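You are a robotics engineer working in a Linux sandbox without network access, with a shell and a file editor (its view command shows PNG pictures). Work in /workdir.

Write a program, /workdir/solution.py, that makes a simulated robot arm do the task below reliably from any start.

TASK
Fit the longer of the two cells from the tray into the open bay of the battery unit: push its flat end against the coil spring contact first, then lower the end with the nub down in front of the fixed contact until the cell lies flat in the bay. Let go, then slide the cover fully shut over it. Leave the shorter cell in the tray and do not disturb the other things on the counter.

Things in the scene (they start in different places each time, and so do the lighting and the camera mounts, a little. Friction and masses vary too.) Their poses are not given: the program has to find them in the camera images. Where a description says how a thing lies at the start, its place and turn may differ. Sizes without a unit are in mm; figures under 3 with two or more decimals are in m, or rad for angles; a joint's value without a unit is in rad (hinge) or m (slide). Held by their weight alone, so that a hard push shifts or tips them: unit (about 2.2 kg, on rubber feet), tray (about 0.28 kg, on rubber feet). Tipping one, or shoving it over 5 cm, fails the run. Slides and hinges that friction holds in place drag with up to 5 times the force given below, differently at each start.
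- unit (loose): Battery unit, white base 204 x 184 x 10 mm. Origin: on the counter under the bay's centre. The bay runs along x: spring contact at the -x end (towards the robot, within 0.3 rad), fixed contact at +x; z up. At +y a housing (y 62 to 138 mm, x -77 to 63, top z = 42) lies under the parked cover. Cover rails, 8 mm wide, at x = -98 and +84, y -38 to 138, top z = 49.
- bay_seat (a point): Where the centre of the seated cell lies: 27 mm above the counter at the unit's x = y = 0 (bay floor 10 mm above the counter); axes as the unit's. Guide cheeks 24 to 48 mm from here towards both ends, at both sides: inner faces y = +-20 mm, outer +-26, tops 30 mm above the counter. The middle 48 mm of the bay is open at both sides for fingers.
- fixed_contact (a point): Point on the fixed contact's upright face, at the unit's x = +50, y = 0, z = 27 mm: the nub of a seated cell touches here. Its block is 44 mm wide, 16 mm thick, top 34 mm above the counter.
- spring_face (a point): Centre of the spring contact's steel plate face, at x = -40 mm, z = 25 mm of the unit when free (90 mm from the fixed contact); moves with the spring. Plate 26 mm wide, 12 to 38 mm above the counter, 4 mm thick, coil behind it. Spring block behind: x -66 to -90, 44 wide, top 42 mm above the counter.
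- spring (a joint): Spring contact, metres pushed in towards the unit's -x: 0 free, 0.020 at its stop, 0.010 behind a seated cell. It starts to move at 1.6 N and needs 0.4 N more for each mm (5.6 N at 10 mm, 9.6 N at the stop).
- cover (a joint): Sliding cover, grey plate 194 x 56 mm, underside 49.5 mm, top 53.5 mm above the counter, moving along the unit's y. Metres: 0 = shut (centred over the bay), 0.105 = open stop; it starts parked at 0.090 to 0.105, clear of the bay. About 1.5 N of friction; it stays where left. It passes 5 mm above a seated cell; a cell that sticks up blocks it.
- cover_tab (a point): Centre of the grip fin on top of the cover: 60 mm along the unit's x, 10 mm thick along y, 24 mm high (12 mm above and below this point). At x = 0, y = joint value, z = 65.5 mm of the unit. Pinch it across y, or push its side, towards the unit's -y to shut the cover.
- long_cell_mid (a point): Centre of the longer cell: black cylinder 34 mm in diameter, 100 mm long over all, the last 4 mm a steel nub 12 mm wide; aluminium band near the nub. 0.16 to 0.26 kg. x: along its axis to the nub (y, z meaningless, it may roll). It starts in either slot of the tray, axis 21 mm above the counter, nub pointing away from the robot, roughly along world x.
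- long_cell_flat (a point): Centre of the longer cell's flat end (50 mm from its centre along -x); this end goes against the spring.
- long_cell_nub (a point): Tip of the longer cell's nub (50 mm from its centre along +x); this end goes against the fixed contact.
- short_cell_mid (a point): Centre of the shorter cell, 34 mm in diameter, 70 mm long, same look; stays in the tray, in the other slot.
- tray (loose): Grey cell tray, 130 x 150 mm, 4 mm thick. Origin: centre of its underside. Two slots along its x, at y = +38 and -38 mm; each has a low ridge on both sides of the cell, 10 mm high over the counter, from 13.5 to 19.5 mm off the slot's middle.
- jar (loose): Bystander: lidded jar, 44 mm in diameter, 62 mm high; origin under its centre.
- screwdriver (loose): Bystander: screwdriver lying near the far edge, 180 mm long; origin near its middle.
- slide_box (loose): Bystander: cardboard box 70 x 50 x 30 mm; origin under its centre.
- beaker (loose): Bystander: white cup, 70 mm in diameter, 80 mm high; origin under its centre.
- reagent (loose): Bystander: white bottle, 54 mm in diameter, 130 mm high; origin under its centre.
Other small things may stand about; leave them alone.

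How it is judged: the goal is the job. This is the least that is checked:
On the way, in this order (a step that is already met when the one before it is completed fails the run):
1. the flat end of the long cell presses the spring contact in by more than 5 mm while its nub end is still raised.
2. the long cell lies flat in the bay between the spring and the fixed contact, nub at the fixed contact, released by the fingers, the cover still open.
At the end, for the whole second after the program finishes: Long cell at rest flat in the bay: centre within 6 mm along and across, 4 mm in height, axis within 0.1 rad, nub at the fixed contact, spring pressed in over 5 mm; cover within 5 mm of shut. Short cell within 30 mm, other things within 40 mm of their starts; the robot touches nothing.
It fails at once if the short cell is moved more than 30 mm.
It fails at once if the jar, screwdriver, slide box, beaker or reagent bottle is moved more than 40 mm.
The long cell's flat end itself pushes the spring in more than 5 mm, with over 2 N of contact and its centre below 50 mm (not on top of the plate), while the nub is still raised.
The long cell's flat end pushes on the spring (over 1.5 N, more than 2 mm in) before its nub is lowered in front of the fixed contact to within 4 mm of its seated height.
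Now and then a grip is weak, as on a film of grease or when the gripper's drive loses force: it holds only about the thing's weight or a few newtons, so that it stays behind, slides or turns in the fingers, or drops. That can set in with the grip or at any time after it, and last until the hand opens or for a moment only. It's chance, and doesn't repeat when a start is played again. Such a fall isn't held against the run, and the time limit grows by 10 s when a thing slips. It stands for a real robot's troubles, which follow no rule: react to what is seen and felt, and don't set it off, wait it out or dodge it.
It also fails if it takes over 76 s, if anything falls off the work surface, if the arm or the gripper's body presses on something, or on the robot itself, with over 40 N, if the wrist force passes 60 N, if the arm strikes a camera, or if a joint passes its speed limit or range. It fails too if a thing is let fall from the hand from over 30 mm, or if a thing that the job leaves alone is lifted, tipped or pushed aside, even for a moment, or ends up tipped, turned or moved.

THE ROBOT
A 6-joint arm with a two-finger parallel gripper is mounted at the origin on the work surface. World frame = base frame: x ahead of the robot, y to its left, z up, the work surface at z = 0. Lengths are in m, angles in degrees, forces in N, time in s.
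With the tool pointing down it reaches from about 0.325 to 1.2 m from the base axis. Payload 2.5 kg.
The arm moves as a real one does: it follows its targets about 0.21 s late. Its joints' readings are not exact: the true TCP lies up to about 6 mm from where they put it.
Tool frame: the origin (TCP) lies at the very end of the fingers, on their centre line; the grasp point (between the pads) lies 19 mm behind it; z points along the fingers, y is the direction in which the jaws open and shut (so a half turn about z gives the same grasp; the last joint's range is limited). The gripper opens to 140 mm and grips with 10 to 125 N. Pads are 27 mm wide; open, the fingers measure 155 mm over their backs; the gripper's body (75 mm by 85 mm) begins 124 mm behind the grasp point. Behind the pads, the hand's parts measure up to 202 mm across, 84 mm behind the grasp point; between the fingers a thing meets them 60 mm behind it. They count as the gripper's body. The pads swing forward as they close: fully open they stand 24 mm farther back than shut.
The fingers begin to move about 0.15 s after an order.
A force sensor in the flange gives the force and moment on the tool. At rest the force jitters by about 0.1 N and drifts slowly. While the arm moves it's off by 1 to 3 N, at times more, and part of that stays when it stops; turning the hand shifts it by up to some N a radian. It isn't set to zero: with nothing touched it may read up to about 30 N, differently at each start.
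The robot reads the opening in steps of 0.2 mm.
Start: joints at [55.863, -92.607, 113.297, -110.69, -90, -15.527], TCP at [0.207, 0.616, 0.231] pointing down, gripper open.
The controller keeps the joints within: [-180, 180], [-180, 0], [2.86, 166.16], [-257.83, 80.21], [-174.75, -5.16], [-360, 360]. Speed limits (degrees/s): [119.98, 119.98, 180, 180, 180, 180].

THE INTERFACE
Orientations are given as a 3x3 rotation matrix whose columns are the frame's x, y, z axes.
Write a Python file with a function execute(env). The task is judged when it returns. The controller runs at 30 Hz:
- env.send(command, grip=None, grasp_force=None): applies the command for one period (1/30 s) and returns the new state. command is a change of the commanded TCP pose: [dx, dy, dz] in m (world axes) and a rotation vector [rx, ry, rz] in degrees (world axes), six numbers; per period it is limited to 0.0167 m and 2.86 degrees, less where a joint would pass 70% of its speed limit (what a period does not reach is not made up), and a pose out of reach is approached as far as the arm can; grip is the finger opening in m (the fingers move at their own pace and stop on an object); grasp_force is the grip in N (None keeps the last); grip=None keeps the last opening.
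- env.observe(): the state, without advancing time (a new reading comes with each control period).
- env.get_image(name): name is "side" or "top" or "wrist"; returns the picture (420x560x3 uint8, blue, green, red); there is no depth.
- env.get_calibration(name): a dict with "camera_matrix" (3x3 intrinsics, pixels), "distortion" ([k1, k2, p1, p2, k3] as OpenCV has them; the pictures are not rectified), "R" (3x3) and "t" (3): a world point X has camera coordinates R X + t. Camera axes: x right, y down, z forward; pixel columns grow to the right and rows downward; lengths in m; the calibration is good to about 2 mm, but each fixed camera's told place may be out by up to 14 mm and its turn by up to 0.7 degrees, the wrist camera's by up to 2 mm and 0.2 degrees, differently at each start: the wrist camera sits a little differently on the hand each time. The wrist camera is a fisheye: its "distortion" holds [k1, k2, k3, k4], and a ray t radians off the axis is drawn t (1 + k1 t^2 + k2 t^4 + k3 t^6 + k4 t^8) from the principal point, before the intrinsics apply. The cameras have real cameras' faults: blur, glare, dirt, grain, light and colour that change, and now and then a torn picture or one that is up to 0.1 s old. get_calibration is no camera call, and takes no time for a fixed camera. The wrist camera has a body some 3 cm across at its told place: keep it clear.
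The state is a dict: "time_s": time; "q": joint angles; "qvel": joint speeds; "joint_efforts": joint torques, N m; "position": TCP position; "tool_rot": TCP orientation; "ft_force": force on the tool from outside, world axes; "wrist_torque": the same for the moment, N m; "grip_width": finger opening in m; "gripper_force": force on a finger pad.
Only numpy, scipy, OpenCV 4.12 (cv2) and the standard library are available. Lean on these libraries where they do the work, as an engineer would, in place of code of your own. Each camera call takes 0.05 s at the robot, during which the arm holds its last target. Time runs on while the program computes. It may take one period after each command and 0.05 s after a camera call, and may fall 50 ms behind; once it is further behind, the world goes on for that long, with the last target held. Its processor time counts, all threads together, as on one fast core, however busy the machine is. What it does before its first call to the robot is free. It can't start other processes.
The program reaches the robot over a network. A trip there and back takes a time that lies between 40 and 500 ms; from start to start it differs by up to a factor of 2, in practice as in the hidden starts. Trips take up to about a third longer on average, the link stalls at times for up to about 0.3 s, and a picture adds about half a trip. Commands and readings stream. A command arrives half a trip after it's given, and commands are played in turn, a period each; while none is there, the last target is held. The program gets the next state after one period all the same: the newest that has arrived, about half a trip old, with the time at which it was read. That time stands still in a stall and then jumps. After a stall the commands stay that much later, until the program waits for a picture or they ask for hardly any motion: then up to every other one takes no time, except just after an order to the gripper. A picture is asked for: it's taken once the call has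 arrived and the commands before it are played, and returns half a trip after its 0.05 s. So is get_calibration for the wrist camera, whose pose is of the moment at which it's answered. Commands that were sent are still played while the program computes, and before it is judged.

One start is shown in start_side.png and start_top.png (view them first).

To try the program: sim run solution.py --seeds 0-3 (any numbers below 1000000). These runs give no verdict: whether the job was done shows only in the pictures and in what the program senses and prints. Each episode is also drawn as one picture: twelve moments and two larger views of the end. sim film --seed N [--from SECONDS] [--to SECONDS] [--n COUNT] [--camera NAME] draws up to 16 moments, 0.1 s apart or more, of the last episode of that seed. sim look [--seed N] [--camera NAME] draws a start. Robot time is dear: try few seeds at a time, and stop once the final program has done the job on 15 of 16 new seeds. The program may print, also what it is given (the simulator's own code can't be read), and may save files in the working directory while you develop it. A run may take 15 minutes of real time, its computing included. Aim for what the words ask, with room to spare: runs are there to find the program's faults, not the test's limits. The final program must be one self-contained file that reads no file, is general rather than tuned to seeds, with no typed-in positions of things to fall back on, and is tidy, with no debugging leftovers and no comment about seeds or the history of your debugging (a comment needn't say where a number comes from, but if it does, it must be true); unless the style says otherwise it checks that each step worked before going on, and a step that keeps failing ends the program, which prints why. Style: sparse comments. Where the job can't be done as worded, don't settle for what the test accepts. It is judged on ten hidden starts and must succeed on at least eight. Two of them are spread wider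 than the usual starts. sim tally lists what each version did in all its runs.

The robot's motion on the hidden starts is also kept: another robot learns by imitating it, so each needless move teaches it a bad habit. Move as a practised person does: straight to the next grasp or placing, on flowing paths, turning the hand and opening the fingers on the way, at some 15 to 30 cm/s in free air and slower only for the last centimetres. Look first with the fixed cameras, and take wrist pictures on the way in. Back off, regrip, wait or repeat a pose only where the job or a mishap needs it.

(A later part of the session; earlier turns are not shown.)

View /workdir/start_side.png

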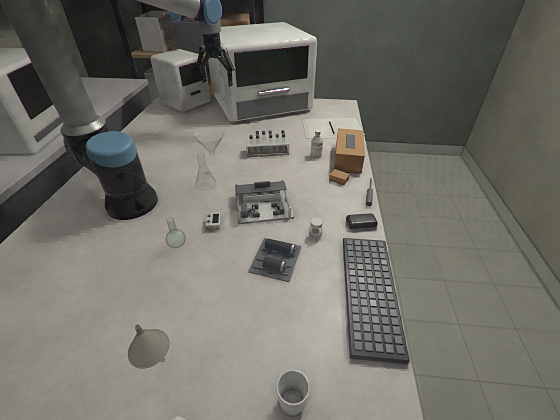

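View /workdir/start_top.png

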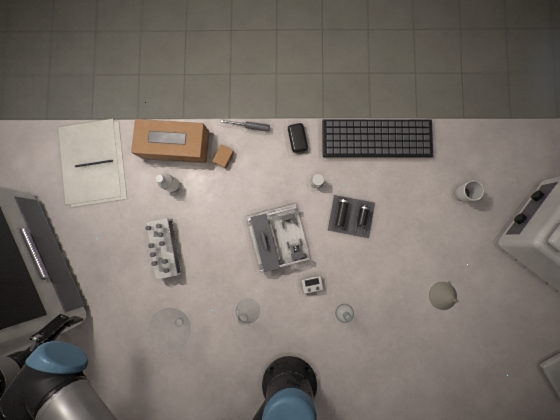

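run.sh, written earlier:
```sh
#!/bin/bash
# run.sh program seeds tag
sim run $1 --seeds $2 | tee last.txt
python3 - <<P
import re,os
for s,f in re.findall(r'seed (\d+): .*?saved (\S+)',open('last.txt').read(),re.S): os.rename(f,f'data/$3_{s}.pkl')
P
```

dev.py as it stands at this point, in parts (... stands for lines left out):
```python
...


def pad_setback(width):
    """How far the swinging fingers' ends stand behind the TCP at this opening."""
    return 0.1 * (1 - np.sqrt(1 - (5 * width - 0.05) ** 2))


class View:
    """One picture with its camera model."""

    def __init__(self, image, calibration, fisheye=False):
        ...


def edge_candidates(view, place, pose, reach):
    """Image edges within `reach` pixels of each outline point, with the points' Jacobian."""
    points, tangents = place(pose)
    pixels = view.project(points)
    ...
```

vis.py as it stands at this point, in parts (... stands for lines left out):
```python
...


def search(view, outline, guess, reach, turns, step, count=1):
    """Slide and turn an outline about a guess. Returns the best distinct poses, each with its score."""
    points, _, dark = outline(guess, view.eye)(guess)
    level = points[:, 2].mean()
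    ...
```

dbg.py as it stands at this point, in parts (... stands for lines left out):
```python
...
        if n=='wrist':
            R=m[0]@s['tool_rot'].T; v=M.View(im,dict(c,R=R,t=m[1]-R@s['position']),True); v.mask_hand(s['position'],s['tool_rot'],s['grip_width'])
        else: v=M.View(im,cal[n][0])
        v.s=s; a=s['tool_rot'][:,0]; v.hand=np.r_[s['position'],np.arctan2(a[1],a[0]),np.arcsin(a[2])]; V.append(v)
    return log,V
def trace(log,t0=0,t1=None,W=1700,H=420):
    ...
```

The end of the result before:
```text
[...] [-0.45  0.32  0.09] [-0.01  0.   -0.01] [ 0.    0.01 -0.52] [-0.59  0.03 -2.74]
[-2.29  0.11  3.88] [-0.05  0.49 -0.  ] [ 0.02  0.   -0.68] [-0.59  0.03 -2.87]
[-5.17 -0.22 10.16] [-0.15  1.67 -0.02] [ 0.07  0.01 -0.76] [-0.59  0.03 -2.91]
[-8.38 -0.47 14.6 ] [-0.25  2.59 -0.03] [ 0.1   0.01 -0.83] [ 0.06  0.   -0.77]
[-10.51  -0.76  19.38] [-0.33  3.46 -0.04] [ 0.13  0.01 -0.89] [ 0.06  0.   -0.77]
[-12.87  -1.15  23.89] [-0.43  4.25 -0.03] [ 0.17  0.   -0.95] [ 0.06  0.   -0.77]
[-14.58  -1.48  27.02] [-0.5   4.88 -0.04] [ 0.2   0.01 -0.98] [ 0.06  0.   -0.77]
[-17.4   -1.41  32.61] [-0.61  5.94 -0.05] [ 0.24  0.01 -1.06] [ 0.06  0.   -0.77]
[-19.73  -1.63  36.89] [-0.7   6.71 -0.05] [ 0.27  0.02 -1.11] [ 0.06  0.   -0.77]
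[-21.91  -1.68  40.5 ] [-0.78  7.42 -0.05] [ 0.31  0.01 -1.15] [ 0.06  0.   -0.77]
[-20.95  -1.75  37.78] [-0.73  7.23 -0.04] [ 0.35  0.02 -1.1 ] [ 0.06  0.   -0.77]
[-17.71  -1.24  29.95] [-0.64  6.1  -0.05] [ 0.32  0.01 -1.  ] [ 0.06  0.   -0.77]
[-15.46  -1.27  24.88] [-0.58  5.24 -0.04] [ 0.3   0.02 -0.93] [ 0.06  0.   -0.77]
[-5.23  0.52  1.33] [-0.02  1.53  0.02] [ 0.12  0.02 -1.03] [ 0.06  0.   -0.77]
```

```bash
cd /workdir; cat > solution.py <<'E'
"""Fit the long cell into the battery unit, spring end first, and slide the cover shut.

A pose is (x, y, z, yaw, pitch) in metres and radians. The unit's fifth number is its cover's travel.
"""
from functools import partial
from itertools import product

import cv2
import numpy as np
from scipy.spatial.transform import Rotation

cv2.setNumThreads(1)
MM = 0.001
X, Y, Z = np.eye(3)

# Boxes are (x0, x1, y0, y1, z0, z1) in their owner's frame.
UNIT_BOXES = MM * np.array([
    (-102, 102, -46, 138, 0, 10), (-77, 63, 62, 138, 10, 42),  # base, housing
    (-102, -94, -38, 138, 43, 49), (80, 88, -38, 138, 43, 49),  # rails
    (50, 66, -22, 22, 10, 34), (-90, -66, -22, 22, 10, 42),  # contact blocks
    (24, 48, 20, 26, 10, 30), (24, 48, -26, -20, 10, 30),  # cheeks
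    (-48, -24, 20, 26, 10, 30), (-48, -24, -26, -20, 10, 30)])
SPRING_BOXES = MM * np.array([(-66, -40, -13, 13, 12, 38)])
COVER_BOXES = MM * np.array([(-104, 90, -28, 28, 49.5, 53.5), (-30, 30, -5, 5, 53.5, 77.5)])
TRAY_BOXES = MM * np.array([(-65, 65, -75, 75, 0, 4)]
                           + [(-55, 55, y - 3, y + 3, 4, 10) for y in (-54.5, -21.5, 21.5, 54.5)])
SHORT_CELL_BOXES = MM * np.array([(-35, 35, -17, 17, -8, 8), (-35, 35, -12, 12, -17, 17)])
RADIUS, LONG, SHORT = 17 * MM, 100 * MM, 70 * MM
BAND_FROM_TIP = (5.4 * MM, 14 * MM)
SLOT_Y, SLOT_Z, SEAT_Z = 38 * MM, 21 * MM, 27 * MM
SPRING_FACE_X, SPRING_TOP = -40 * MM, 38 * MM
COVER_PARKED, FIN_HALF = 98 * MM, 5 * MM

RATE = 30
TOOL_DOWN = np.diag([1.0, -1.0, -1.0])
FAST, TURN_RATE, MIN_RADIUS = 0.27, 0.9, 0.37
OPENING, PAD_GIVE, GRIP_DEPTH = 54 * MM, 0.9 * MM, 7 * MM
FIRM, LIGHT, KNOCK = 22.0, 10.0, 16.0
TILT, PRESS = 0.38, 15 * MM
ARC_POINTS = 17


class Mishap(Exception):
    """A step went wrong, and another try may mend it."""


class GiveUp(Exception):
    """The job cannot be finished."""


# ---------------------------------------------------------------- geometry

def turn(yaw, pitch=0.0):
    return cv2.Rodrigues(yaw * Z)[0] @ cv2.Rodrigues(-pitch * Y)[0]


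def wrap(angle):
    return (angle + np.pi) % (2 * np.pi) - np.pi


def normalised(v):
    return v / np.maximum(np.linalg.norm(v, axis=-1, keepdims=True), 1e-12)


def on(frame, x=0.0, y=0.0, z=0.0, pitch=0.0):
    return np.r_[frame[:3] + turn(frame[3]) @ [x, y, z], frame[3], pitch]


def within(frame, points):
    return (points - frame[:3]) @ turn(frame[3])


def at_height(pose, z):
    return np.r_[pose[:2], z, pose[3:]]


def reachable(pose):
    return np.r_[pose[:2] * max(1.0, MIN_RADIUS / np.hypot(*pose[:2])), pose[2:]]


# A hold is the cell's pose in the hand's frame.
def hand_for(cell, hold):
    angles = cell[3:] - hold[3:]
    return np.r_[cell[:3] - turn(*angles) @ hold[:3], angles]


def hold_of(cell, hand):
    return np.r_[(cell[:3] - hand[:3]) @ turn(*hand[3:]), wrap(cell[3:] - hand[3:])]


def cell_in(hand, hold):
    return np.r_[hand[:3] + turn(*hand[3:]) @ hold[:3], hand[3:] + hold[3:]]


def cell_axis(cell):
    return cell[:3] + np.outer(np.linspace(-LONG / 2, LONG / 2, 5), turn(*cell[3:])[:, 0])


def in_bay(unit, press, pitch, height):
    """Pose of the cell with the spring pressed in this far and the flat end's centre at this height."""
    flat = SPRING_FACE_X - press + max(SPRING_TOP - height, 0) * np.tan(pitch)
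    return on(unit, flat + LONG / 2 * np.cos(pitch), 0, height + LONG / 2 * np.sin(pitch), pitch)


def unit_boxes(unit):
    return np.vstack([UNIT_BOXES, SPRING_BOXES, COVER_BOXES + unit[4] * np.repeat(Y, 2)])


def clearance(points, frame, boxes):
    points = within(frame, points)[:, None]
    return np.maximum(boxes[:, 0::2] - points, points - boxes[:, 1::2]).max(-1).min()


def pad_setback(width):
    """How far the swinging fingers' ends stand behind the TCP at this opening."""
    return 0.1 * (1 - np.sqrt(1 - (5 * width - 0.05) ** 2))


# ---------------------------------------------------------------- outlines

def behind_boxes(points, eye, boxes):
    ray = (eye - points)[:, None] + 1e-12
    a = (boxes[:, 0::2] + 0.2 * MM - points[:, None]) / ray
    b = (boxes[:, 1::2] - 0.2 * MM - points[:, None]) / ray
    enter, leave = np.minimum(a, b).max(-1), np.maximum(a, b).min(-1)
    return ((enter < leave) & (leave > 0)).any(1)


def top_edges(boxes):
    points, tangents = [], []
    for x0, x1, y0, y1, _, z in boxes:
        corners = np.array([(x0, y0, z), (x1, y0, z), (x1, y1, z), (x0, y1, z)])
        spacing = 4 * MM if max(x1 - x0, y1 - y0) > 0.1 else 2 * MM
        for a, b in zip(corners, np.roll(corners, -1, 0)):
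            n = max(int(np.linalg.norm(b - a) / spacing), 2)
            points.append(np.linspace(a, b, n + 1)[1:-1])
            tangents.append(np.tile(normalised(b - a), (n - 1, 1)))
    return np.vstack(points), np.vstack(tangents)


UNIT_EDGES, COVER_EDGES, TRAY_EDGES = top_edges(UNIT_BOXES), top_edges(COVER_BOXES), top_edges(TRAY_BOXES[:1])


# An outline picks the edges seen from `eye` and returns a function that places them for a pose.
# Where `dark` is set, the darker side of each edge is on the left of its tangent.
def placer(points, tangents, dark=True):
    return lambda pose: (points @ turn(*pose[3:]).T + pose[:3], tangents @ turn(*pose[3:]).T, dark)


def unit_outline(pose, eye):
    points, tangents = (np.vstack(pair) for pair in zip(UNIT_EDGES, COVER_EDGES))
    slide = np.outer(np.arange(len(points)) >= len(UNIT_EDGES[0]), Y)
    seen = ~behind_boxes(points + pose[4] * slide, within(pose, eye), unit_boxes(pose))
    return lambda unit: placer((points + unit[4] * slide)[seen], tangents[seen], dark=False)(unit[:4])


def tray_outline(_pose, _eye):
    return placer(*TRAY_EDGES)


def pads_outline(_pose, _eye, width):
    inner, outer, front, end = width / 2 + 0.3 * MM, width / 2 + 7.5 * MM, 11 * MM, pad_setback(width)
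    points = np.vstack([np.linspace((-0.8 * front, inner, end), (0.8 * front, inner, end), 20),
                        np.linspace((front, outer, end + 3 * MM), (front, outer, end + 45 * MM), 20)])
    tangents = np.repeat([X, Z], 20, 0)
    return placer(np.vstack([points, points * [1, -1, 1]]), np.vstack([tangents, -tangents]))


def cell_outline(pose, eye, length=LONG):
    """Arcs at the flat end and at the band's two edges, then the sides."""
    eye = (eye - pose[:3]) @ turn(*pose[3:])
    facing = np.arctan2(eye[2], eye[1])
    flat, (band_front, band_rear) = -length / 2, length / 2 - np.array(BAND_FROM_TIP)
    points, tangents = [], []
    for x, sense, far in ((flat, 1, eye[0] < flat), (band_rear, -1, False), (band_front, 1, False)):
        angles = facing + np.arcsin(np.linspace(-0.9, 0.9, ARC_POINTS)) + np.pi * far
        radial = np.outer(np.cos(angles), Y) + np.outer(np.sin(angles), Z)
        points.append(x * X + RADIUS * radial)
        tangents.append(np.cross(X, radial) * (-sense if far else sense))
    along = np.arange(flat + 2 * MM, band_rear, 3 * MM)
    for sense in (-1, 1):
        angle = facing + sense * np.arccos(RADIUS / max(np.hypot(*eye[1:]), 2 * RADIUS))
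        points.append(np.outer(along, X) + (RADIUS - 0.4 * MM) * (np.cos(angle) * Y + np.sin(angle) * Z))
        tangents.append(np.tile(sense * X, (len(along), 1)))
    return placer(np.vstack(points), np.vstack(tangents))


# ---------------------------------------------------------------- vision

class View:
    """One picture with its camera model."""

    def __init__(self, image, calibration, fisheye=False):
        self.K, self.distortion, self.R, self.t = (
            np.asarray(calibration[key], float) for key in ("camera_matrix", "distortion", "R", "t"))
        self.eye = -self.R.T @ self.t
        self.fisheye = fisheye
        grey = cv2.cvtColor(image, cv2.COLOR_BGR2GRAY).astype(np.float32)
        self.grey = cv2.GaussianBlur(grey, (0, 0), 0.7) / max(float(np.percentile(grey[::4, ::4], 85)), 1.0)
        self.clear = np.pad(np.ones(np.subtract(grey.shape, 6), np.uint8), 3)

    def project(self, points):
        camera = points @ self.R.T + self.t
        xy, z = camera[..., :2], camera[..., 2:]
        if self.fisheye:
            r = np.maximum(np.hypot(xy[..., :1], xy[..., 1:]), 1e-9)
            angle = np.arctan2(r, z)
            xy = xy * (angle * np.polyval([*self.distortion[::-1], 1], angle ** 2) / r)
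        else:
            k1, k2, p1, p2, k3 = self.distortion
            xy = xy / z
            r2 = (xy ** 2).sum(-1, keepdims=True)
            xy = xy * (np.polyval([k3, k2, k1, 1], r2) + 2 * (xy @ [[p2], [p1]])) + r2 * [p2, p1]
        return xy @ self.K[:2, :2].T + self.K[:2, 2]

    def edge_frames(self, points, tangents):
        pixels = self.project(points)
        along = normalised(self.project(points + 1e-4 * tangents) - pixels)
        return pixels, along, along[..., ::-1] * [-1, 1]

    def cast(self, points, level):
        """Where the lines of sight through these points meet a level plane."""
        return self.eye + (points - self.eye) * (level - self.eye[2]) / (points[..., 2:] - self.eye[2])

    def brightness(self, pixels):
        return np.maximum(cv2.remap(self.grey, pixels.astype(np.float32), None, cv2.INTER_CUBIC,
                                    borderMode=cv2.BORDER_REPLICATE), 0)

    def shows(self, pixels):
        return cv2.remap(self.clear, pixels.astype(np.float32), None, cv2.INTER_NEAREST) > 0

    def mask(self, pose, corners):
        hull = cv2.convexHull(self.project(corners @ turn(*pose[3:]).T + pose[:3]).round().astype(np.int32))
        cv2.fillConvexPoly(self.clear, hull, 0)
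        cv2.polylines(self.clear, [hull], True, 0, 5)

    def mask_cell(self, cell):
        self.mask(cell, np.array(list(product((-LONG / 2, LONG / 2), (-RADIUS, RADIUS), (-RADIUS, RADIUS)))))

    def mask_hand(self, hand, width):
        h, back = width / 2 / MM, pad_setback(width) / MM
        pad = [(x, y, z + back) for x in (-12, 12) for y, z in ((h, 0), (h + 9, 0), (h, 70), (h + 14, 70))]
        links = [(x, y, z) for x in (-18, 16)
                 for y, z in ((h + 2, 64 + back), (h + 33, 68 + back), (h, 100 + back), (h / 2, 150), (72, 140))]
        body = list(product((-30, 10), (0, 50), (148, 170)))
        for part, side in product((pad, links, body), (1, -1)):
            self.mask(hand, MM * np.array(part) * [1, side, 1])


def search(view, outline, guess, reach, turns, step, count=1):
    """Slide and turn an outline about a guess. Returns the best distinct poses, each with its score."""
    points, _, dark = outline(guess, view.eye)(guess)
    level = points[:, 2].mean()

    def flatten(p):
        return view.cast(p, level)[:, :2] - guess[:2]

    half, span = int(1.25 * np.linalg.norm(flatten(points), axis=1).max() / step) + 2, round(reach / step)
    axis = np.arange(-half - span, half + span + 1) * step
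    pixels = view.project(np.dstack(np.meshgrid(guess[0] + axis, guess[1] + axis, level, indexing="ij")))
    plan = cv2.GaussianBlur(view.brightness(pixels), (0, 0), 0.8)
    gradient = np.dstack(np.gradient(plan)) @ [1, 1j] / (plan + 0.2)
    # Squaring the complex gradient makes edges of either polarity count alike.
    power = 1 if dark else 2
    field = (gradient / np.hypot(np.abs(gradient), 0.025)) ** power * view.shows(pixels)
    field = np.dstack([field.real, field.imag]).astype(np.float32)
    poses = guess + np.outer(turns, [0, 0, 0, 1, 0])
    scores = []
    for pose in poses:
        points, tangents, _ = outline(pose, view.eye)(pose)
        normals = (normalised(flatten(points + 1e-4 * tangents) - flatten(points)) @ [-1j, 1]) ** power
        bins = np.clip((flatten(points) / step).round().astype(int) + half, 0, 2 * half)
        template = np.zeros((2 * half + 1, 2 * half + 1, 2), np.float32)
        np.add.at(template, tuple(bins.T), np.c_[normals.real, normals.imag] / len(points))
        scores.append(cv2.matchTemplate(field, template, cv2.TM_CCORR))
    which, scores = np.argmax(scores, 0), np.max(scores, 0)
    found = []
    for _ in range(count):
        _, score, _, (j, i) = cv2.minMaxLoc(scores)
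        found.append((poses[which[i, j]] + np.r_[i - span, j - span, 0, 0, 0] * step, score))
        cv2.circle(scores, (j, i), int(20 * MM / step), -1, -1)
    return found


def edge_candidates(view, place, pose, reach):
    """Image edges within `reach` pixels of each outline point, with the points' Jacobian."""
    points, tangents, dark = place(pose)
    pixels, along, normal = view.edge_frames(points, tangents)
    jacobian = np.stack([((view.project(place(pose + nudge)[0]) - pixels) * normal).sum(1) / 1e-5
                         for nudge in 1e-5 * np.eye(len(pose))], 1)
    steps = np.arange(-reach - 1, reach + 1.1, 0.5)
    line = pixels[:, None] + steps[:, None] * normal[:, None]
    profile = sum(view.brightness(line + k * along[:, None]) for k in (-1, 0, 1)) / 3
    slope = np.gradient(profile, 0.5, axis=1) / (profile.mean(1, keepdims=True) + 0.2)
    size = slope if dark else np.abs(slope)
    before, here, after = size[:, :-2], size[:, 1:-1], size[:, 2:]
    shown = view.shows(pixels[:, None])
    i, j = np.nonzero((here > before) & (here >= after) & (here > 0.004) & shown & view.shows(line)[:, 1:-1])
    before, here, after = before[i, j], here[i, j], after[i, j]
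    offset = steps[j + 1] + 0.25 * (after - before) / (2 * here - before - after + 1e-9)
    strength = here ** 2 / (here ** 2 + 0.02 ** 2)
    return i, offset, strength, np.c_[jacobian[i], np.sign(slope[i, j + 1])], shown.sum()


def fit(views, outline, guess, spread, reaches=(5, 2.5)):
    """Fit an outline to the pictures' edges, given the guess's spread in mm and mrad.

    Returns the pose and the share of the visible outline that lies on an edge.
    """
    pose = guess.copy()
    # The last unknown is the number of pixels by which bright areas bleed into dark ones.
    prior = np.diag(1 / np.maximum(np.r_[MM * np.array(spread), 0.3], 1e-7) ** 2)
    for reach in reaches:
        point, *edges, shown = zip(*(edge_candidates(v, outline(pose, v.eye), pose, reach) for v in views))
        point = np.concatenate([index * len(views) + k for k, index in enumerate(point)])
        offset, strength, rows = map(np.concatenate, edges)
        step = np.zeros(len(pose) + 1)
        for sigma in np.geomspace(reach / 2, 0.6, 10):
            weight = strength * np.exp(-0.5 * ((offset - rows @ step) / sigma) ** 2)
            weight /= np.bincount(point, weight)[point] + 0.3
            weighted = rows.T * weight / sigma ** 2
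            step = np.linalg.solve(weighted @ rows + prior, weighted @ offset + prior @ np.r_[guess - pose, 0])
        pose += step[:-1]
    return pose, 1.3 * weight.sum() / max(sum(shown), 55)


def best(results):
    return max(results, key=lambda result: result[1])


def slide_cell(view, pose, reach, length=LONG):
    """Slide a cell along its axis to where both ends of its black body stand out most."""
    shifts = np.outer(np.arange(-reach, reach, MM), turn(*pose[3:])[:, 0])
    points, tangents, _ = cell_outline(pose, view.eye, length)(pose)
    pixels, _, normal = view.edge_frames(points[:2 * ARC_POINTS] + shifts[:, None], tangents[:2 * ARC_POINTS])
    outside, inside = (view.brightness(pixels + side * normal) + 0.05 for side in (1.5, -1.5))
    contrast = (np.log(outside / inside) * view.shows(pixels)).reshape(-1, 2, ARC_POINTS)
    scores = np.tanh(np.median(contrast, axis=2) / 0.25).mean(1)
    return np.r_[pose[:3] + shifts[scores.argmax()], pose[3:]], scores.max()


def left_slot_vote(view, tray):
    """Positive if the long cell seems to lie in the tray's +y slot, negative for the other."""
    return sum(sign * slide_cell(view, on(tray, y=sign * y, z=SLOT_Z), 18 * MM, length)[1]
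               for sign in (1, -1) for y, length in ((SLOT_Y, LONG), (-SLOT_Y, SHORT)))


def cell_shade(view, cell):
    across = normalised(np.cross(turn(*cell[3:])[:, 0], view.eye - cell[:3]))
    body = cell_axis(cell)[1:-1, None] + np.outer(np.linspace(-0.7, 0.7, 7) * RADIUS, across)
    return np.median(view.brightness(view.project(body)))


def triangulate(views, points):
    rays = [normalised(point - view.eye) for view, point in zip(views, points)]
    across = [np.eye(3) - np.outer(ray, ray) for ray in rays]
    return np.linalg.solve(sum(across), sum(a @ view.eye for a, view in zip(across, views)))


def find_with_fixed_cameras(views, outline, yaws, fifth=0.0):
    """Search the first view and confirm in the second. Returns the pose in each, and the mean score."""
    middle = views[0].cast(views[0].eye + views[0].R[2], 0.0)
    results = []
    for pose, score in search(views[0], outline, np.r_[middle, 0, fifth], 0.55, yaws, 4.5 * MM, count=4):
        other, other_score = search(views[1], outline, pose, 0.05, (-0.05, 0, 0.05), 3.5 * MM)[0]
        results.append(((pose, other), (score + other_score) / 2))
    poses, score = best(results)
    return [fit([view], outline, pose, (5, 5, 0, 50, 0), (2,))[0] for view, pose in zip(views, poses)], score


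# ---------------------------------------------------------------- arm

class Arm:
    """Moves the hand through poses; at zero pitch the fingers point down and the camera is ahead of them."""

    def __init__(self, env):
        self.env = env
        self.lens = env.get_calibration("wrist")
        self.state = env.observe()
        self.pose, self.rotation = self.measured(), self.state["tool_rot"]
        self.mount_turn = self.lens["R"] @ self.rotation
        self.mount_shift = self.lens["R"] @ self.state["position"] + self.lens["t"]
        self.rest_force = self.state["ft_force"]
        self.grip_order = {}

    @property
    def width(self):
        return self.state["grip_width"]

    def measured(self):
        ahead = self.state["tool_rot"][:, 0]
        return np.r_[self.state["position"], np.arctan2(ahead[1], ahead[0]), np.arcsin(ahead[2])]

    def tare(self):
        self.rest_force = self.state["ft_force"]

    def felt(self):
        """Force since the last tare: ahead, to the left and up."""
        return (self.state["ft_force"] - self.rest_force) @ turn(self.pose[3])

    def knocked(self):
        return np.linalg.norm(self.felt()) > KNOCK

    def grip(self, width, force=FIRM):
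        self.grip_order = {"grip": width, "grasp_force": force}

    def step(self, pose):
        rotation = turn(*pose[3:]) @ TOOL_DOWN
        spin = Rotation.from_matrix(rotation @ self.rotation.T).as_rotvec(degrees=True)
        self.state = self.env.send(np.r_[pose[:3] - self.pose[:3], spin], **self.grip_order)
        self.pose, self.rotation, self.grip_order = pose, rotation, {}

    def move(self, *legs, stop=lambda: False, blend=0.35):
        """Flow through (pose, speed) legs. Returns False if `stop` cut the move short."""
        poses, times = [self.pose], [0.0]
        for pose, speed in legs:
            shift, spin = map(np.linalg.norm, np.split(pose - poses[-1], [3]))
            poses.append(pose)
            times.append(times[-1] + max(shift / speed, spin / TURN_RATE, 1e-3))
        window = np.hanning(int(blend * RATE) + 3)[1:-1]
        clock = np.arange(2 - len(window), times[-1] * RATE + len(window)) / RATE
        path = [np.convolve(np.interp(clock, times, column), window / window.sum(), "valid")
                for column in np.transpose(poses)]
        for pose in np.transpose(path):
            self.step(pose)
            if stop():
                return False
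        return True

    def recoil(self):
        """Take back the part of the last move that the arm has not made yet, and a little more."""
        ahead = self.pose - self.measured()
        ahead[3] = wrap(ahead[3])
        self.move((self.pose - 1.3 * ahead, FAST), blend=0)

    def wait(self, done, timeout=1.5):
        for _ in range(int(timeout * RATE)):
            if done():
                return True
            self.step(self.pose)
        return False

    def settle(self):
        self.wait(lambda: np.linalg.norm(self.state["position"] - self.pose[:3])
                  + 0.15 * np.linalg.norm(self.state["tool_rot"] - self.rotation) < 1.5 * MM)

    def view_of(self, image):
        R = self.mount_turn @ self.state["tool_rot"].T
        return View(image, dict(self.lens, R=R, t=self.mount_shift - R @ self.state["position"]), fisheye=True)

    def centre_camera(self, image):
        """Correct the camera's sideways place on the hand by where it sees the two pads."""
        hand = self.measured()
        pads, support = fit([self.view_of(image)], partial(pads_outline, width=self.width), hand, (0, 2, 2, 0, 0))
        if support > 0.6:
            self.mount_shift += self.mount_turn @ TOOL_DOWN @ Y * hold_of(pads, hand)[1]

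    def look(self, calibrate=False):
        self.settle()
        image = self.env.get_image("wrist")
        self.state = self.env.observe()
        if calibrate:
            self.centre_camera(image)
        view = self.view_of(image)
        view.mask_hand(self.measured(), self.width)
        return view


# ---------------------------------------------------------------- job

class Job:
    def __init__(self, env):
        self.env = env
        self.arm = Arm(env)
        self.unit = self.tray = self.cell = self.short_cell = None
        self.slot = self.shade = None
        self.hold = self.held_width = None
        self.unit_views = []

    def run(self):
        vote = self.survey()
        self.sight_cell(self.fly_in(), vote)
        self.fit_cell()
        self.shut_cover()

    # Finding things

    def survey(self):
        """Place the unit and the tray roughly. Returns the fixed cameras' vote on the long cell's slot."""
        for names in (("top", "side"), ("side", "top")) * 2:
            views = [View(self.env.get_image(name), self.env.get_calibration(name)) for name in names]
            units, unit_score = find_with_fixed_cameras(views, unit_outline, np.linspace(-0.6, 0.6, 17), COVER_PARKED)
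            trays, tray_score = find_with_fixed_cameras(views, tray_outline, np.linspace(-1.5, 1.5, 35))
            if unit_score > 0.3 and tray_score > 0.7:
                self.unit, self.tray = np.mean(units, 0), np.mean(trays, 0)
                return sum(map(left_slot_vote, views, trays))
        raise GiveUp("the fixed cameras do not show the unit and the tray")

    def fly_in(self):
        """Head for the tray, and on the way take a wrist picture that shows both it and the unit."""
        line = self.unit[:2] - self.tray[:2]
        gap = np.linalg.norm(line)
        square = np.arctan2(-line[0], line[1])
        yaw = np.clip(self.tray[3], square - 0.04 / gap, square + 0.04 / gap)
        lookout = on(np.r_[self.unit[:3], yaw], -0.06, -min(0.43 * gap, gap - 0.16), max(0.2, 0.5 * gap))
        self.arm.grip(OPENING)
        self.arm.move(*((reachable(pose), FAST) for pose in np.linspace(self.arm.pose, lookout, 9)[1:]), blend=0.5)
        turns = np.linspace(-0.09, 0.09, 5)
        for _ in range(3):
            view = self.arm.look(calibrate=True)
            unit = search(view, unit_outline, self.unit, 0.04, turns, 2.5 * MM)[0][0]
            tray = search(view, tray_outline, self.tray, 0.04, turns, 2.5 * MM)[0][0]
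            unit, unit_support = fit([view], unit_outline, unit, (5, 5, 3, 30, 8), (8, 4, 2.5))
            tray, tray_support = fit([view], tray_outline, tray, (5, 5, 1, 30, 0))
            if unit_support > 0.33 and tray_support > 0.55:
                self.unit, self.tray, self.unit_views = unit, tray, [view]
                return view
        raise GiveUp("the wrist camera does not show the unit and the tray")

    def sight_cell(self, overview, vote):
        """Hover over the long cell; this picture and the overview together give its height."""
        self.slot = np.copysign(SLOT_Y, float(vote + left_slot_vote(overview, self.tray)))
        cell, _ = slide_cell(overview, on(self.tray, y=self.slot, z=SLOT_Z), 20 * MM)
        self.arm.move((on(cell, z=0.06), FAST))
        for _ in range(3):
            views = [overview, self.arm.look()]
            tray, tray_support = fit(views, tray_outline, self.tray, (5, 5, 5, 30, 0), (8, 4, 2.5))
            guesses = [slide_cell(view, on(tray, y=self.slot, z=SLOT_Z), 20 * MM)[0] for view in views]
            cell, support = best(fit(views, cell_outline, guess, (4, 0.1, 0.1, 1, 0), (3,)) for guess in guesses)
            if tray_support > 0.6 and support > 0.35:
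                self.tray, self.cell, self.shade = tray, cell, cell_shade(views[1], cell)
                self.short_cell, _ = slide_cell(overview, on(tray, y=-self.slot, z=SLOT_Z), 20 * MM, SHORT)
                return
        raise GiveUp("the long cell cannot be made out in the tray")

    def update_unit(self, view):
        height_spread = 2 if self.unit_views else 0
        unit, support = fit([*self.unit_views, view], unit_outline, self.unit, (3, 3, height_spread, 5, 3), (6, 3, 2))
        if support < 0.33:
            return False
        self.unit, self.unit_views = unit, []
        return True

    def spot_cell(self, view, reach):
        """The long cell, lying any way within `reach` of where it was last known, or None."""
        guess = np.r_[self.cell[:2], self.tray[2] + SEAT_Z, 0, 0]
        turns = np.linspace(-np.pi, np.pi, 56, endpoint=False)
        results = [(None, 0.5)]
        for pose, _ in search(view, cell_outline, guess, reach, turns, 2.5 * MM, count=4):
            for flip, pitch in product((0, np.pi), (0, -0.3, 0.3)):
                cell, contrast = slide_cell(view, np.r_[pose[:3], wrap(pose[3] + flip), pitch], 25 * MM)
                cell, support = fit([view], cell_outline, cell, (4, 4, 3, 60, 30))
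                if contrast > 0.25 and np.linalg.norm(cell[:2] - self.short_cell[:2]) > 25 * MM:
                    results.append((cell, support - max(cell_shade(view, cell) - self.shade - 0.15, 0)))
        return best(results)[0]

    def find_cell(self):
        """Look for the cell from where the hand is, then from higher up."""
        here = on(at_height(self.arm.pose, max(self.arm.pose[2], min(self.cell[2] + 0.06, 0.11))))
        above = np.r_[self.cell[:2], 0.24, 0, 0]
        lookouts = [(here, 0.16)] + [(reachable(on(above, x)), 0.36) for x in (-0.07, -0.22, 0.08)]
        self.arm.grip(OPENING)
        for lookout, reach in lookouts:
            self.arm.move((at_height(self.arm.pose, (self.arm.pose[2] + lookout[2]) / 2), 0.2), (lookout, FAST))
            view = self.arm.look()
            cell = self.spot_cell(view, reach)
            if cell is not None:
                return view, cell
        raise GiveUp("the long cell is nowhere to be seen")

    def lying_level(self, view, cell):
        """The cell's pose if it lies in its slot or on the open counter, where its height is known; else None."""
        slotted, loose = (np.r_[view.cast(cell[:3], self.tray[2] + z), cell[3], 0] for z in (SLOT_Z, RADIUS))
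        x, y, _ = within(self.tray, cell_axis(slotted)).T
        if np.abs(y - self.slot).max() < 5 * MM and abs(x[2]) < 40 * MM:
            return fit([view], cell_outline, slotted, (3, 1, 0, 10, 0))[0]
        underside = cell_axis(loose) - (RADIUS - 2 * MM) * Z
        if min(clearance(underside, self.tray, TRAY_BOXES), clearance(underside, self.unit, UNIT_BOXES)) > 0:
            return fit([view], cell_outline, loose, (3, 3, 0, 30, 0))[0]
        return None

    def relocate(self):
        view, cell = self.find_cell()
        for _ in range(5):
            level = self.lying_level(view, cell)
            self.cell = cell if level is None else level
            along, aside, _ = within(self.cell, self.arm.pose[:3])
            if level is not None and abs(aside) < 12 * MM and abs(along) < 25 * MM:
                return
            # A cell at an unknown height has to be seen from two sides.
            sidestep = aside - np.copysign(0.07, aside) if level is None and abs(aside) < 0.07 else 0.0
            self.arm.move((on(self.cell, y=sidestep, z=0.08), FAST))
            earlier, view = view, self.arm.look()
            cell = self.spot_cell(view, 0.1)
            if cell is None:
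                view, cell = self.find_cell()
            elif level is None and abs(wrap(cell[3] - self.cell[3])) < 0.4:
                centre = triangulate([earlier, view], [self.cell[:3], cell[:3]])
                stereo, support = best(fit([earlier, view], cell_outline, np.r_[centre, cell[3], pitch],
                                           (5, 5, 8, 60, 150), (8, 4, 2.5)) for pitch in np.linspace(-0.5, 0.5, 5))
                if support > 0.5 and stereo[2] > self.tray[2] + RADIUS - 4 * MM:
                    self.cell = stereo
                    return
        raise Mishap("the long cell's place is unclear")

    def seen_hold(self, view):
        """How the cell sits in the fingers now, or None if it cannot be made out."""
        hand = self.arm.measured()
        expected = cell_in(hand, self.hold)
        kept, kept_support = fit([view], cell_outline, expected, (3, 2, 0.3, 3, 5))
        if kept_support < 0.7:
            guesses = (slide_cell(view, expected + [0, 0, 0, 0, pitch], 30 * MM)[0] for pitch in np.linspace(-1, 1, 13))
            moved, support = best(fit([view], cell_outline, guess, (4, 1, 1, 3, 60), (8, 3)) for guess in guesses)
            if support > max(kept_support + 0.15, 0.5):
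                return hold_of(moved, hand) * [1, 1, 1, 0, 1]
        return np.r_[hold_of(kept, hand)[:2], self.hold[2:]] if kept_support > 0.45 else None

    # Handling the cell

    def finger_room(self, hold, width, opening):
        hand = hand_for(self.cell, hold)
        reach = np.linspace(width / 2 + MM, opening / 2 + 8 * MM, 5)
        heights = np.linspace(0, 40 * MM, 9) + pad_setback(width)
        fingers = np.array(list(product(np.linspace(-13.5, 13.5, 6) * MM, np.r_[reach, -reach], heights)))
        fingers = fingers @ turn(*hand[3:]).T + hand[:3]
        things = (self.unit, unit_boxes(self.unit)), (self.tray, TRAY_BOXES), (self.short_cell, SHORT_CELL_BOXES)
        return min(clearance(fingers, frame, boxes) for frame, boxes in things)

    def plan_grasp(self):
        """The most central (hold, width, opening) with room for the fingers; end to end as a last resort."""
        options = [(np.array([shift * MM, 0, depth, 0, 0]), 2 * RADIUS, opening) for shift, depth, opening
                   in product((0, -4, 4, -12, 12, -24, 24), (GRIP_DEPTH, 4 * MM), (OPENING, 42 * MM))]
        if abs(self.cell[4]) < 0.2:
            endwise = np.r_[0, 0, 5 * MM + pad_setback(LONG), np.copysign(np.pi / 2, self.cell[3]), self.cell[4]]
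            options.append((endwise, LONG, LONG + 12 * MM))
        for margin, option in product((1.5 * MM, 0), options):
            if self.finger_room(*option) > margin:
                return option
        raise Mishap("there is no room for the fingers where the long cell lies")

    def grasp(self):
        arm = self.arm
        hold, width, opening = self.plan_grasp()
        hand = hand_for(self.cell, hold)
        above, near = (hand + np.r_[turn(*hand[3:]) @ Z * height, 0, 0] for height in (0.06, 0.015))
        lined_up = np.linalg.norm((above - arm.pose) * [1, 1, 0, 0.1, 0.1]) < 12 * MM
        legs = [(near, 0.15), (hand, 0.05)]
        arm.grip(opening)
        if not lined_up:
            arm.move((above, FAST))
        arm.tare()
        if not arm.move(*legs, stop=arm.knocked, blend=0.25):
            arm.recoil()
            raise Mishap("the fingers met something on the way to the cell")
        arm.settle()
        arm.grip(width - 10 * MM)
        firm = arm.wait(lambda: arm.state["gripper_force"] > 0.6 * FIRM and arm.width < width + MM, 1.2)
        self.hold, self.held_width = hold, width
        if not firm or self.dropped():
            self.let_go()
            raise Mishap("the fingers did not close firmly on the cell")

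    def dropped(self):
        return self.arm.width < self.held_width - 5 * MM

    def check_held(self):
        if self.dropped():
            self.let_go()
            raise Mishap("the cell slipped out of the fingers")

    def haul(self, *legs, stop=lambda: False, blend=0.25):
        """Move the held cell through (pose, speed) legs."""
        finished = self.arm.move(*((hand_for(cell, self.hold), speed) for cell, speed in legs),
                                 stop=lambda: self.dropped() or stop(), blend=blend)
        self.check_held()
        return finished

    def let_go(self):
        self.cell, self.hold = cell_in(self.arm.measured(), self.hold), None
        self.arm.grip(self.held_width + OPENING - 2 * RADIUS)
        if not self.arm.wait(lambda: self.arm.width > self.held_width + 2 * MM, 2.0):
            raise GiveUp("the fingers do not open")

    def carry_to(self, goal):
        """Lift the cell clear of what is round it and take it across."""
        start = cell_in(self.arm.pose, self.hold)
        lifted = at_height(start, max(start[2], min(start[2] + 0.05, goal[2])))
        self.haul((lifted, 0.17), (at_height(lifted + 0.15 * (goal - lifted), goal[2]), FAST), (goal, FAST), blend=0.35)

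    def set_down(self):
        """Lay a badly held cell down for a fresh grip: leaning in the bay, or else back in its slot."""
        if abs(self.hold[0]) < 20 * MM and np.abs(self.hold[3:]).max() < 0.35:
            rest = in_bay(self.unit, -2 * MM, 0.3, SEAT_Z + 0.5 * MM)
        else:
            self.hold[4] = np.clip(self.hold[4], -0.3, 0.3)
            rest = on(self.tray, y=self.slot, z=SLOT_Z + 2 * MM)
        away = np.linalg.norm(cell_in(self.arm.pose, self.hold)[:3] - rest[:3])
        if away > 0.03:
            self.carry_to(at_height(rest, rest[2] + (0.08 if away > 0.1 else 0.04)))
        self.arm.tare()
        legs = [(at_height(rest, rest[2] + 8 * MM), 0.1), (rest, 0.02)]
        self.arm.grip(self.held_width - 10 * MM, LIGHT)
        if not self.haul(*legs, stop=self.arm.knocked):
            self.arm.recoil()
        self.let_go()

    def bring_to_bay(self):
        """Carry the cell up to the bay, tilting it on the way, and see it and the bay in one picture."""
        if self.held_width < LONG:
            self.carry_to(on(self.unit, 0.012, -0.055, 0.105, TILT + self.hold[4]))
            view = self.arm.look()
            self.check_held()
            hold = self.seen_hold(view)
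            view.mask_cell(cell_in(self.arm.measured(), self.hold if hold is None else hold))
            if not self.update_unit(view):
                raise Mishap("the bay cannot be made out")
            if hold is None:
                hold = self.seen_hold(self.arm.look())
            if hold is not None:
                self.hold = hold
                if abs(hold[0]) < 5.5 * MM and abs(hold[4]) < 0.1:
                    return
        self.set_down()
        raise Mishap("the cell sat badly in the fingers")

    def insert(self):
        arm, bay = self.arm, partial(in_bay, self.unit)
        height = SEAT_Z + 2.5 * MM
        press = [(bay(-12 * MM, TILT, 0.058), 0.18), (bay(-6 * MM, TILT, height), 0.07), (bay(PRESS, TILT, height), 0.04)]
        lower = [(bay(PRESS, TILT / 2, height), 0.03), (bay(PRESS, 0.02, height), 0.02)]

        def spring_not_felt():
            return TILT - 0.06 < arm.measured()[4] + self.hold[4] < TILT - 0.015 and arm.felt()[0] < 4.0

        arm.tare()
        lowered = self.haul(*press, *lower, stop=lambda: arm.knocked() or spring_not_felt())
        if not lowered and not arm.knocked():
            self.check_not_slid()
            lowered = self.haul(lower[-1], stop=arm.knocked)
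        if not lowered:
            arm.recoil()
            self.haul((bay(-6 * MM, TILT, 0.05), 0.06))
            raise Mishap("the cell knocked against the bay")
        # With a light grip the cell slides in the pads before it can press hard on the floor.
        arm.grip(self.held_width - 10 * MM, LIGHT)
        self.haul((bay(11.5 * MM, 0, SEAT_Z + MM), 0.02), blend=0.1)
        arm.tare()
        if not self.haul((bay(11.5 * MM, 0, SEAT_Z - 1.2 * MM), 0.004), stop=lambda: arm.felt()[2] > 3.5, blend=0):
            arm.recoil()
        self.let_go()

    def check_not_slid(self):
        self.arm.recoil()
        hold = self.seen_hold(self.arm.look())
        self.check_held()
        if hold is None or abs(hold[0] - self.hold[0]) > 2 * MM or abs(hold[4] - self.hold[4]) > 0.1:
            self.hold = self.hold if hold is None else hold
            self.set_down()
            raise Mishap("the cell slid in the fingers against the spring")

    def is_seated(self):
        x, y, z, yaw, pitch = np.abs(hold_of(self.cell, on(self.unit, z=SEAT_Z)))
        return x < 3 * MM and y < 4.5 * MM and z < 3.5 * MM and yaw < 0.08 and pitch < 0.07

    def over_fin(self):
        goal = on(self.unit, y=self.unit[4] - 8 * MM, z=0.092)
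        if np.linalg.norm(goal[:3] - self.arm.pose[:3]) > 8 * MM:
            clear = at_height(self.arm.pose, max(self.arm.pose[2], goal[2] - 0.025))
            self.arm.move((clear, 0.18), (at_height(clear + 0.25 * (goal - clear), goal[2]), 0.22), (goal, 0.22), blend=0.3)

    def check_seated(self):
        """From above the cover's fin, compare a seated cell with one whose nub end is still up."""
        self.over_fin()
        view = self.arm.look()
        guesses = [in_bay(self.unit, press * MM, pitch, SEAT_Z) for press, pitch in ((10, 0), (7, 0.13), (0, 0.28))]
        self.cell, support = best(fit([view], cell_outline, guess, (3, 0.5, 0, 2, 0)) for guess in guesses)
        if support < 0.55 or not self.is_seated():
            raise Mishap("the cell does not look seated")

    def fit_cell(self):
        for attempt in range(6):
            try:
                if self.hold is None:
                    if attempt:
                        self.relocate()
                    if self.is_seated():
                        return
                    self.grasp()
                self.bring_to_bay()
                self.insert()
                self.check_seated()
                return
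            except Mishap as mishap:
                print(f"At {self.arm.state['time_s']:.1f} s: {mishap}.")
        raise GiveUp("fitting the cell keeps failing")

    # The cover

    def shut_cover(self):
        """Straddle the fin and push it with the inside of one finger."""
        arm = self.arm

        def pushing(travel, z=0.062):
            return on(self.unit, y=travel + FIN_HALF - OPENING / 2 - PAD_GIVE, z=z)

        for _ in range(3):
            self.over_fin()
            arm.tare()
            legs = (pushing(self.unit[4] + 15 * MM), 0.15), (pushing(7 * MM), 0.13), (pushing(-0.3 * MM), 0.025)
            if not arm.move(*legs, stop=arm.knocked, blend=0.2):
                arm.recoil()
            arm.settle()
            arm.move((on(arm.pose, y=6 * MM, z=3 * MM), 0.08), (on(arm.pose, y=12 * MM, z=0.035), 0.18), blend=0.25)
            view = arm.look()
            reached = within(self.unit, arm.pose[:3] - pushing(12 * MM)[:3] + self.unit[:3])[1]
            guesses = (np.r_[self.unit[:4], travel] for travel in np.arange(reached, reached + 0.03, 6 * MM))
            unit, support = best(fit([view], unit_outline, guess, (3, 3, 0, 10, 5)) for guess in guesses)
            self.unit = unit if support > 0.33 else np.r_[self.unit[:4], reached]
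            if support > 0.33 and self.unit[4] < 2.5 * MM:
                return
            print("The cover does not look shut yet.")
        raise GiveUp("the cover does not shut")


def execute(env):
    try:
        Job(env).run()
        print("Done: the long cell is seated and the cover is shut.")
    except GiveUp as reason:
        print(f"Stopped: {reason}.")
E
cat > trace.py <<'E'


import sys as _sys
_fit = fit
def fit(views, outline, guess, spread, reaches=(5, 2.5)):
    p, s = _fit(views, outline, guess, spread, reaches)
    f = _sys._getframe(1)
    while f.f_code.co_name in ('<genexpr>', 'best', '<listcomp>'): f = f.f_back
    n = f.f_code.co_name
    if n not in ('spot_cell', 'find_with_fixed_cameras') and (n != 'shut_cover' or guess[4] < .003) and (n != 'seen_hold' or spread[4] < 10):
        print(' ', n, getattr(outline, '__name__', 'pads')[:4], p * 1e3, 'd', (p - guess) * 1e3, '%.2f' % s)
    return p, s
_ff = find_with_fixed_cameras
def find_with_fixed_cameras(*a):
    r = _ff(*a); print('  fixed %.2f' % r[1], end=''); return r
def _tr(name):
    g = getattr(Job, name)
    def w(self, *a):
        r = g(self, *a); print('  >', name, '%.1f' % self.arm.state['time_s'], r * 1e3 if isinstance(r, np.ndarray) else r); return r
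    setattr(Job, name, w)
for _n in ('survey', 'spot_cell', 'seen_hold', 'check_not_slid', 'set_down'): _tr(_n)
E
sed -i 's/v.mask_hand(s\[.position.\],s\[.tool_rot.\],s\[.grip_width.\])$/pass/; s/; V.append(v)$/; v.image=im; V.append(v)\n        if n=="wrist": v.mask_hand(v.hand,s["grip_width"])/' dbg.py
cat solution.py trace.py rec.py > dev.py; ./run.sh dev.py 100,108,115,123,132 b
```

```text
seed 100: ran (22.98 s, 0.67 s of it while the program computed)
  peaks (forces smoothed over 0.04 s; joint_speed as a share of its limit): {'wrist_N': 12.02, 'joint_speed': 0.41}
  printed:
      fixed 0.44  fixed 0.97  > survey 0.1 -0.662136
      centre_camera pads [ 515.9    9.   198.8 -175.     0. ] d [-0.   0.9 -1.2 -0.   0. ] 1.00
      fly_in unit [ 589.5  101.8   -4.1 -278.    97.6] d [ 0.5  2.5 -4.1  1.7 -0.4] 0.76
      fly_in tray [ 508.  -127.4   -0.9  865.7   -0. ] d [-0.5 -0.1 -0.9 -3.8 -0. ] 0.97
      sight_cell tray [ 507.4 -129.2   -6.8  865.    -0. ] d [-0.6 -1.8 -5.9 -0.7  0. ] 0.91
      sight_cell cell [ 538.4 -152.    14.1  864.6   -0. ] d [ 0.8  0.2 -0.1 -0.3 -0. ] 0.75
      sight_cell cell [ 538.5 -151.6   14.2  864.6    0. ] d [ 0.3 -0.1 -0.  -0.4  0. ] 0.76
      seen_hold cell [ 585.3   45.6  101.  -278.9  373.4] d [-0.5 -0.   0.3 -1.1 -6.1] 0.95
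      > seen_hold 11.5 [-0.3 -0.1  7.   0.   0. ]
      update_unit unit [ 589.5  101.7   -4.7 -279.1   97.5] d [-0.  -0.1 -0.6 -1.1 -0.1] 0.74
      seen_hold cell [ 589.3  101.6   45.7 -281.2  414. ] d [ 0.1 -0.1 -0.1 -2.  -0.2] 0.75
      > seen_hold 14.3 [-0.3 -0.3  7.   0.   0. ]
      > check_not_slid 14.3 None
      check_seated cell [ 588.8  100.6   22.3 -279.2    0. ] d [-0.8 -1.1  0.  -0.1  0. ] 0.90
      check_seated cell [ 593.   101.7   28.8 -276.5  130. ] d [-0.3  1.1 -0.   2.6 -0. ] 0.72
      check_seated cell [ 598.9  101.1   36.1 -278.7  280. ] d [-1.4  2.4 -0.   0.4  0. ] 0.43
      shut_cover unit [ 588.5  101.6   -4.7 -277.8   -0.9] d [-1.1 -0.1 -0.   1.2 -0.6] 0.78
    Done: the long cell is seated and the cover is shut.
    saved data/r_36374.pkl
seed 108: ran (30.05 s, 1.78 s of it while the program computed)
  peaks (forces smoothed over 0.04 s; joint_speed as a share of its limit): {'wrist_N': 9.13, 'joint_speed': 0.37}
  printed:
      fixed 0.46  fixed 0.97  > survey 0.1 0.9247898
      centre_camera pads [ 409.1 -100.4  217.9  -52.5   -0. ] d [-0.   1.  -2.7  0.   0. ] 0.99
      fly_in unit [469.4  89.5  -4.8 -90.8  93.9] d [ 0.4  4.7 -4.8 -1.8 -4.1] 0.83
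      fly_in tray [ 407.2 -342.3   -0.7  311.5   -0. ] d [-1.3 -0.4 -0.7  0.6 -0. ] 0.96
      sight_cell tray [ 406.6 -346.8   -8.6  312.2    0. ] d [-0.6 -4.5 -7.9  0.6  0. ] 0.90
      sight_cell cell [ 393.9 -310.9   12.4  312.3    0. ] d [-0.  -0.   0.   0.1  0. ] 0.86
      sight_cell cell [ 393.9 -310.9   12.4  312.3    0. ] d [-0.  -0.   0.   0.1  0. ] 0.86
    At 9.2 s: the fingers did not close firmly on the cell.
      > spot_cell 10.6 [ 393.5 -311.1   11.7  309.1  -37. ]
      lying_level cell [ 394.1 -310.9   12.4  309.6   -0. ] d [ 0.4  0.2  0.   0.5 -0. ] 0.89
    At 13.2 s: the fingers did not close firmly on the cell.
      > spot_cell 14.4 [ 393.8 -310.8   12.7  310.9  -25. ]
      lying_level cell [ 394.1 -310.7   12.4  311.1   -0. ] d [ 0.4  0.1  0.   0.2 -0. ] 0.91
    At 17.0 s: the fingers did not close firmly on the cell.
      > spot_cell 18.3 [ 393.8 -310.7   12.8  309.2  -24.4]
      lying_level cell [ 394.1 -310.6   12.4  309.    -0. ] d [ 0.4  0.1  0.  -0.2 -0. ] 0.92
    At 20.9 s: the fingers did not close firmly on the cell.
      > spot_cell 22.1 [ 393.8 -310.7   12.6  307.8  -25.5]
      lying_level cell [ 394.1 -310.6   12.4  308.1   -0. ] d [ 0.4  0.1  0.   0.3 -0. ] 0.90
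    At 24.8 s: the fingers did not close firmly on the cell.
      > spot_cell 26.0 [ 393.7 -310.7   12.5  307.5  -25.6]
      lying_level cell [ 394.  -310.6   12.4  307.1   -0. ] d [ 0.4  0.1  0.  -0.5 -0. ] 0.90
    At 28.6 s: the fingers did not close firmly on the cell.
    Stopped: fitting the cell keeps failing.
    saved data/r_45009.pkl
seed 115: ran (22.26 s, 0.6 s of it while the program computed)
  peaks (forces smoothed over 0.04 s; joint_speed as a share of its limit): {'wrist_N': 21.23, 'joint_speed': 0.29}
  printed:
      fixed 0.47  fixed 0.98  > survey 0.1 -0.56795
      centre_camera pads [ 548.6  -79.6  260.5 -146.9   -0. ] d [ 0.  1.  4. -0. -0.] 0.91
      fly_in unit [638.2 138.9  -6.8 192.4 103.4] d [ 0.4  5.1 -6.8  3.2  5.4] 0.90
      fly_in tray [ 523.6 -356.2   -0.7 -116.3    0. ] d [ 0.3  0.1 -0.7 -1.1  0. ] 0.99
      sight_cell tray [ 522.8 -360.    -7.1 -116.7    0. ] d [-0.8 -3.7 -6.3 -0.4  0. ] 0.93
      sight_cell cell [ 517.3 -397.4   13.9 -116.8    0. ] d [ 2.9 -0.1 -0.1 -0.1  0. ] 0.59
      sight_cell cell [ 517.7 -397.6   13.9 -116.8   -0. ] d [ 0.3 -0.  -0.1 -0.1 -0. ] 0.77
      seen_hold cell [659.7  86.9  98.1 191.6 374.4] d [-0.6 -0.3  0.2 -0.8 -5.1] 0.97
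      > seen_hold 12.7 [-0.6 -0.2  7.   0.   0. ]
      update_unit unit [638.2 136.9  -5.3 194.8 102.9] d [-0.  -2.   1.6  2.4 -0.5] 0.81
      check_seated cell [636.2 135.2  21.7 194.9  -0. ] d [-1.9 -1.7 -0.   0.1 -0. ] 0.84
      check_seated cell [639.8 138.1  28.2 195.9 130. ] d [-2.3  0.4 -0.   1.  -0. ] 0.58
      check_seated cell [649.3 138.7  35.6 195.2 280. ] d [ 0.1 -0.4  0.   0.3 -0. ] 0.33
      shut_cover unit [636.3 135.7  -5.3 190.4   1.2] d [-1.9 -1.2 -0.  -4.5  1.5] 0.68
    Done: the long cell is seated and the cover is shut.
    saved data/r_32632.pkl
seed 123: ran (20.36 s, 0.62 s of it while the program computed)
  peaks (forces smoothed over 0.04 s; joint_speed as a share of its limit): {'wrist_N': 29.2, 'joint_speed': 0.33}
  printed:
      fixed 0.40  fixed 0.95  > survey 0.1 0.6546091
      centre_camera pads [ 469.3 -110.8  203.1 -294.4   -0. ] d [ 0.   1.   3.1  0.  -0. ] 0.98
      fly_in unit [ 556.8    2.7   -4.7 -187.2   95.1] d [-1.   4.5 -4.7 -6.1 -2.9] 0.68
      fly_in tray [ 501.2 -315.2   -0.5 -309.6   -0. ] d [-0.2 -0.2 -0.5 -2.3 -0. ] 0.97
      sight_cell tray [ 500.7 -317.3   -5.  -308.6   -0. ] d [-0.5 -2.1 -4.5  1.  -0. ] 0.95
      sight_cell cell [ 519.8 -283.8   16.1 -309.1   -0. ] d [-1.   0.   0.1 -0.5 -0. ] 0.82
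      sight_cell cell [ 519.8 -283.7   16.1 -309.    -0. ] d [-0.1 -0.1  0.1 -0.4 -0. ] 0.83
      seen_hold cell [ 557.6  -53.6  100.1 -188.4  373.1] d [-0.5 -0.1  0.  -1.1 -6.2] 0.90
      > seen_hold 10.8 [-0.5 -0.2  7.   0.   0. ]
      update_unit unit [ 556.5    2.9   -5.6 -187.8   94.6] d [-0.3  0.2 -0.9 -0.7 -0.4] 0.65
      check_seated cell [ 555.9    2.    21.4 -188.6    0. ] d [-0.6 -0.9 -0.  -0.8  0. ] 0.91
      check_seated cell [ 560.     2.9   27.9 -186.   130. ] d [-0.5  0.7 -0.   1.9 -0. ] 0.72
      check_seated cell [ 565.4    2.1   35.2 -187.1  280. ] d [-2.1  1.3 -0.   0.7  0. ] 0.47
      shut_cover unit [ 555.1    2.8   -5.6 -191.5   -0. ] d [-1.3 -0.1  0.  -3.7  0.3] 0.60
    Done: the long cell is seated and the cover is shut.
    saved data/r_61325.pkl
seed 132: ran (20.6 s, 0.57 s of it while the program computed)
  peaks (forces smoothed over 0.04 s; joint_speed as a share of its limit): {'wrist_N': 15.04, 'joint_speed': 0.34}
  printed:
      fixed 0.45  fixed 0.88  > survey 0.1 1.3570857
      centre_camera pads [443.3 -49.7 247.6 158.3  -0. ] d [ 0.   0.1  3.5  0.  -0. ] 0.91
      fly_in unit [466.8 166.6  -1.2 231.6  92.7] d [-0.2  4.7 -1.2 -1.2 -5.3] 0.71
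      fly_in tray [ 580.4 -303.5   -0.5   96.1   -0. ] d [-0.1 -1.2 -0.5 -1.6 -0. ] 0.98
      sight_cell tray [ 581.3 -307.7   -6.8   97.1   -0. ] d [ 0.8 -4.2 -6.2  1.  -0. ] 0.92
      sight_cell cell [ 589.  -268.9   14.2   96.4   -0. ] d [ 1.5  0.  -0.  -0.6 -0. ] 0.80
      sight_cell cell [ 589.1 -268.8   14.2   96.5   -0. ] d [ 0.5 -0.  -0.  -0.5 -0. ] 0.80
      seen_hold cell [490.2 115.4 104.  229.8 365.2] d [ -0.7  -0.4   0.5  -1.6 -14.2] 0.91
      > seen_hold 11.2 [-0.5 -0.2  7.   0.   0. ]
      update_unit unit [465.7 165.8  -4.2 234.1  92.8] d [-1.1 -0.8 -3.   2.5  0.1] 0.63
      check_seated cell [464.4 165.1  22.8 233.6   0. ] d [-1.4 -0.7 -0.  -0.5  0. ] 0.91
      check_seated cell [467.7 167.7  29.3 235.6 130. ] d [-2.   1.  -0.   1.5 -0. ] 0.70
      check_seated cell [472.9 169.4  36.6 234.  280. ] d [-3.8  1.  -0.  -0.1  0. ] 0.51
      shut_cover unit [464.7 164.8  -4.2 225.6   0.5] d [-1.1 -1.   0.  -8.5  0.8] 0.63
    Done: the long cell is seated and the cover is shut.
    saved data/r_98455.pkl
seed 100 drawn, picture: /workdir/pics/film_10_100.png
seed 108 drawn, picture: /workdir/pics/film_10_108.png
seed 115 drawn, picture: /workdir/pics/film_10_115.png
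seed 123 drawn, picture: /workdir/pics/film_10_123.png
seed 132 drawn, picture: /workdir/pics/film_10_132.png
5 run
```

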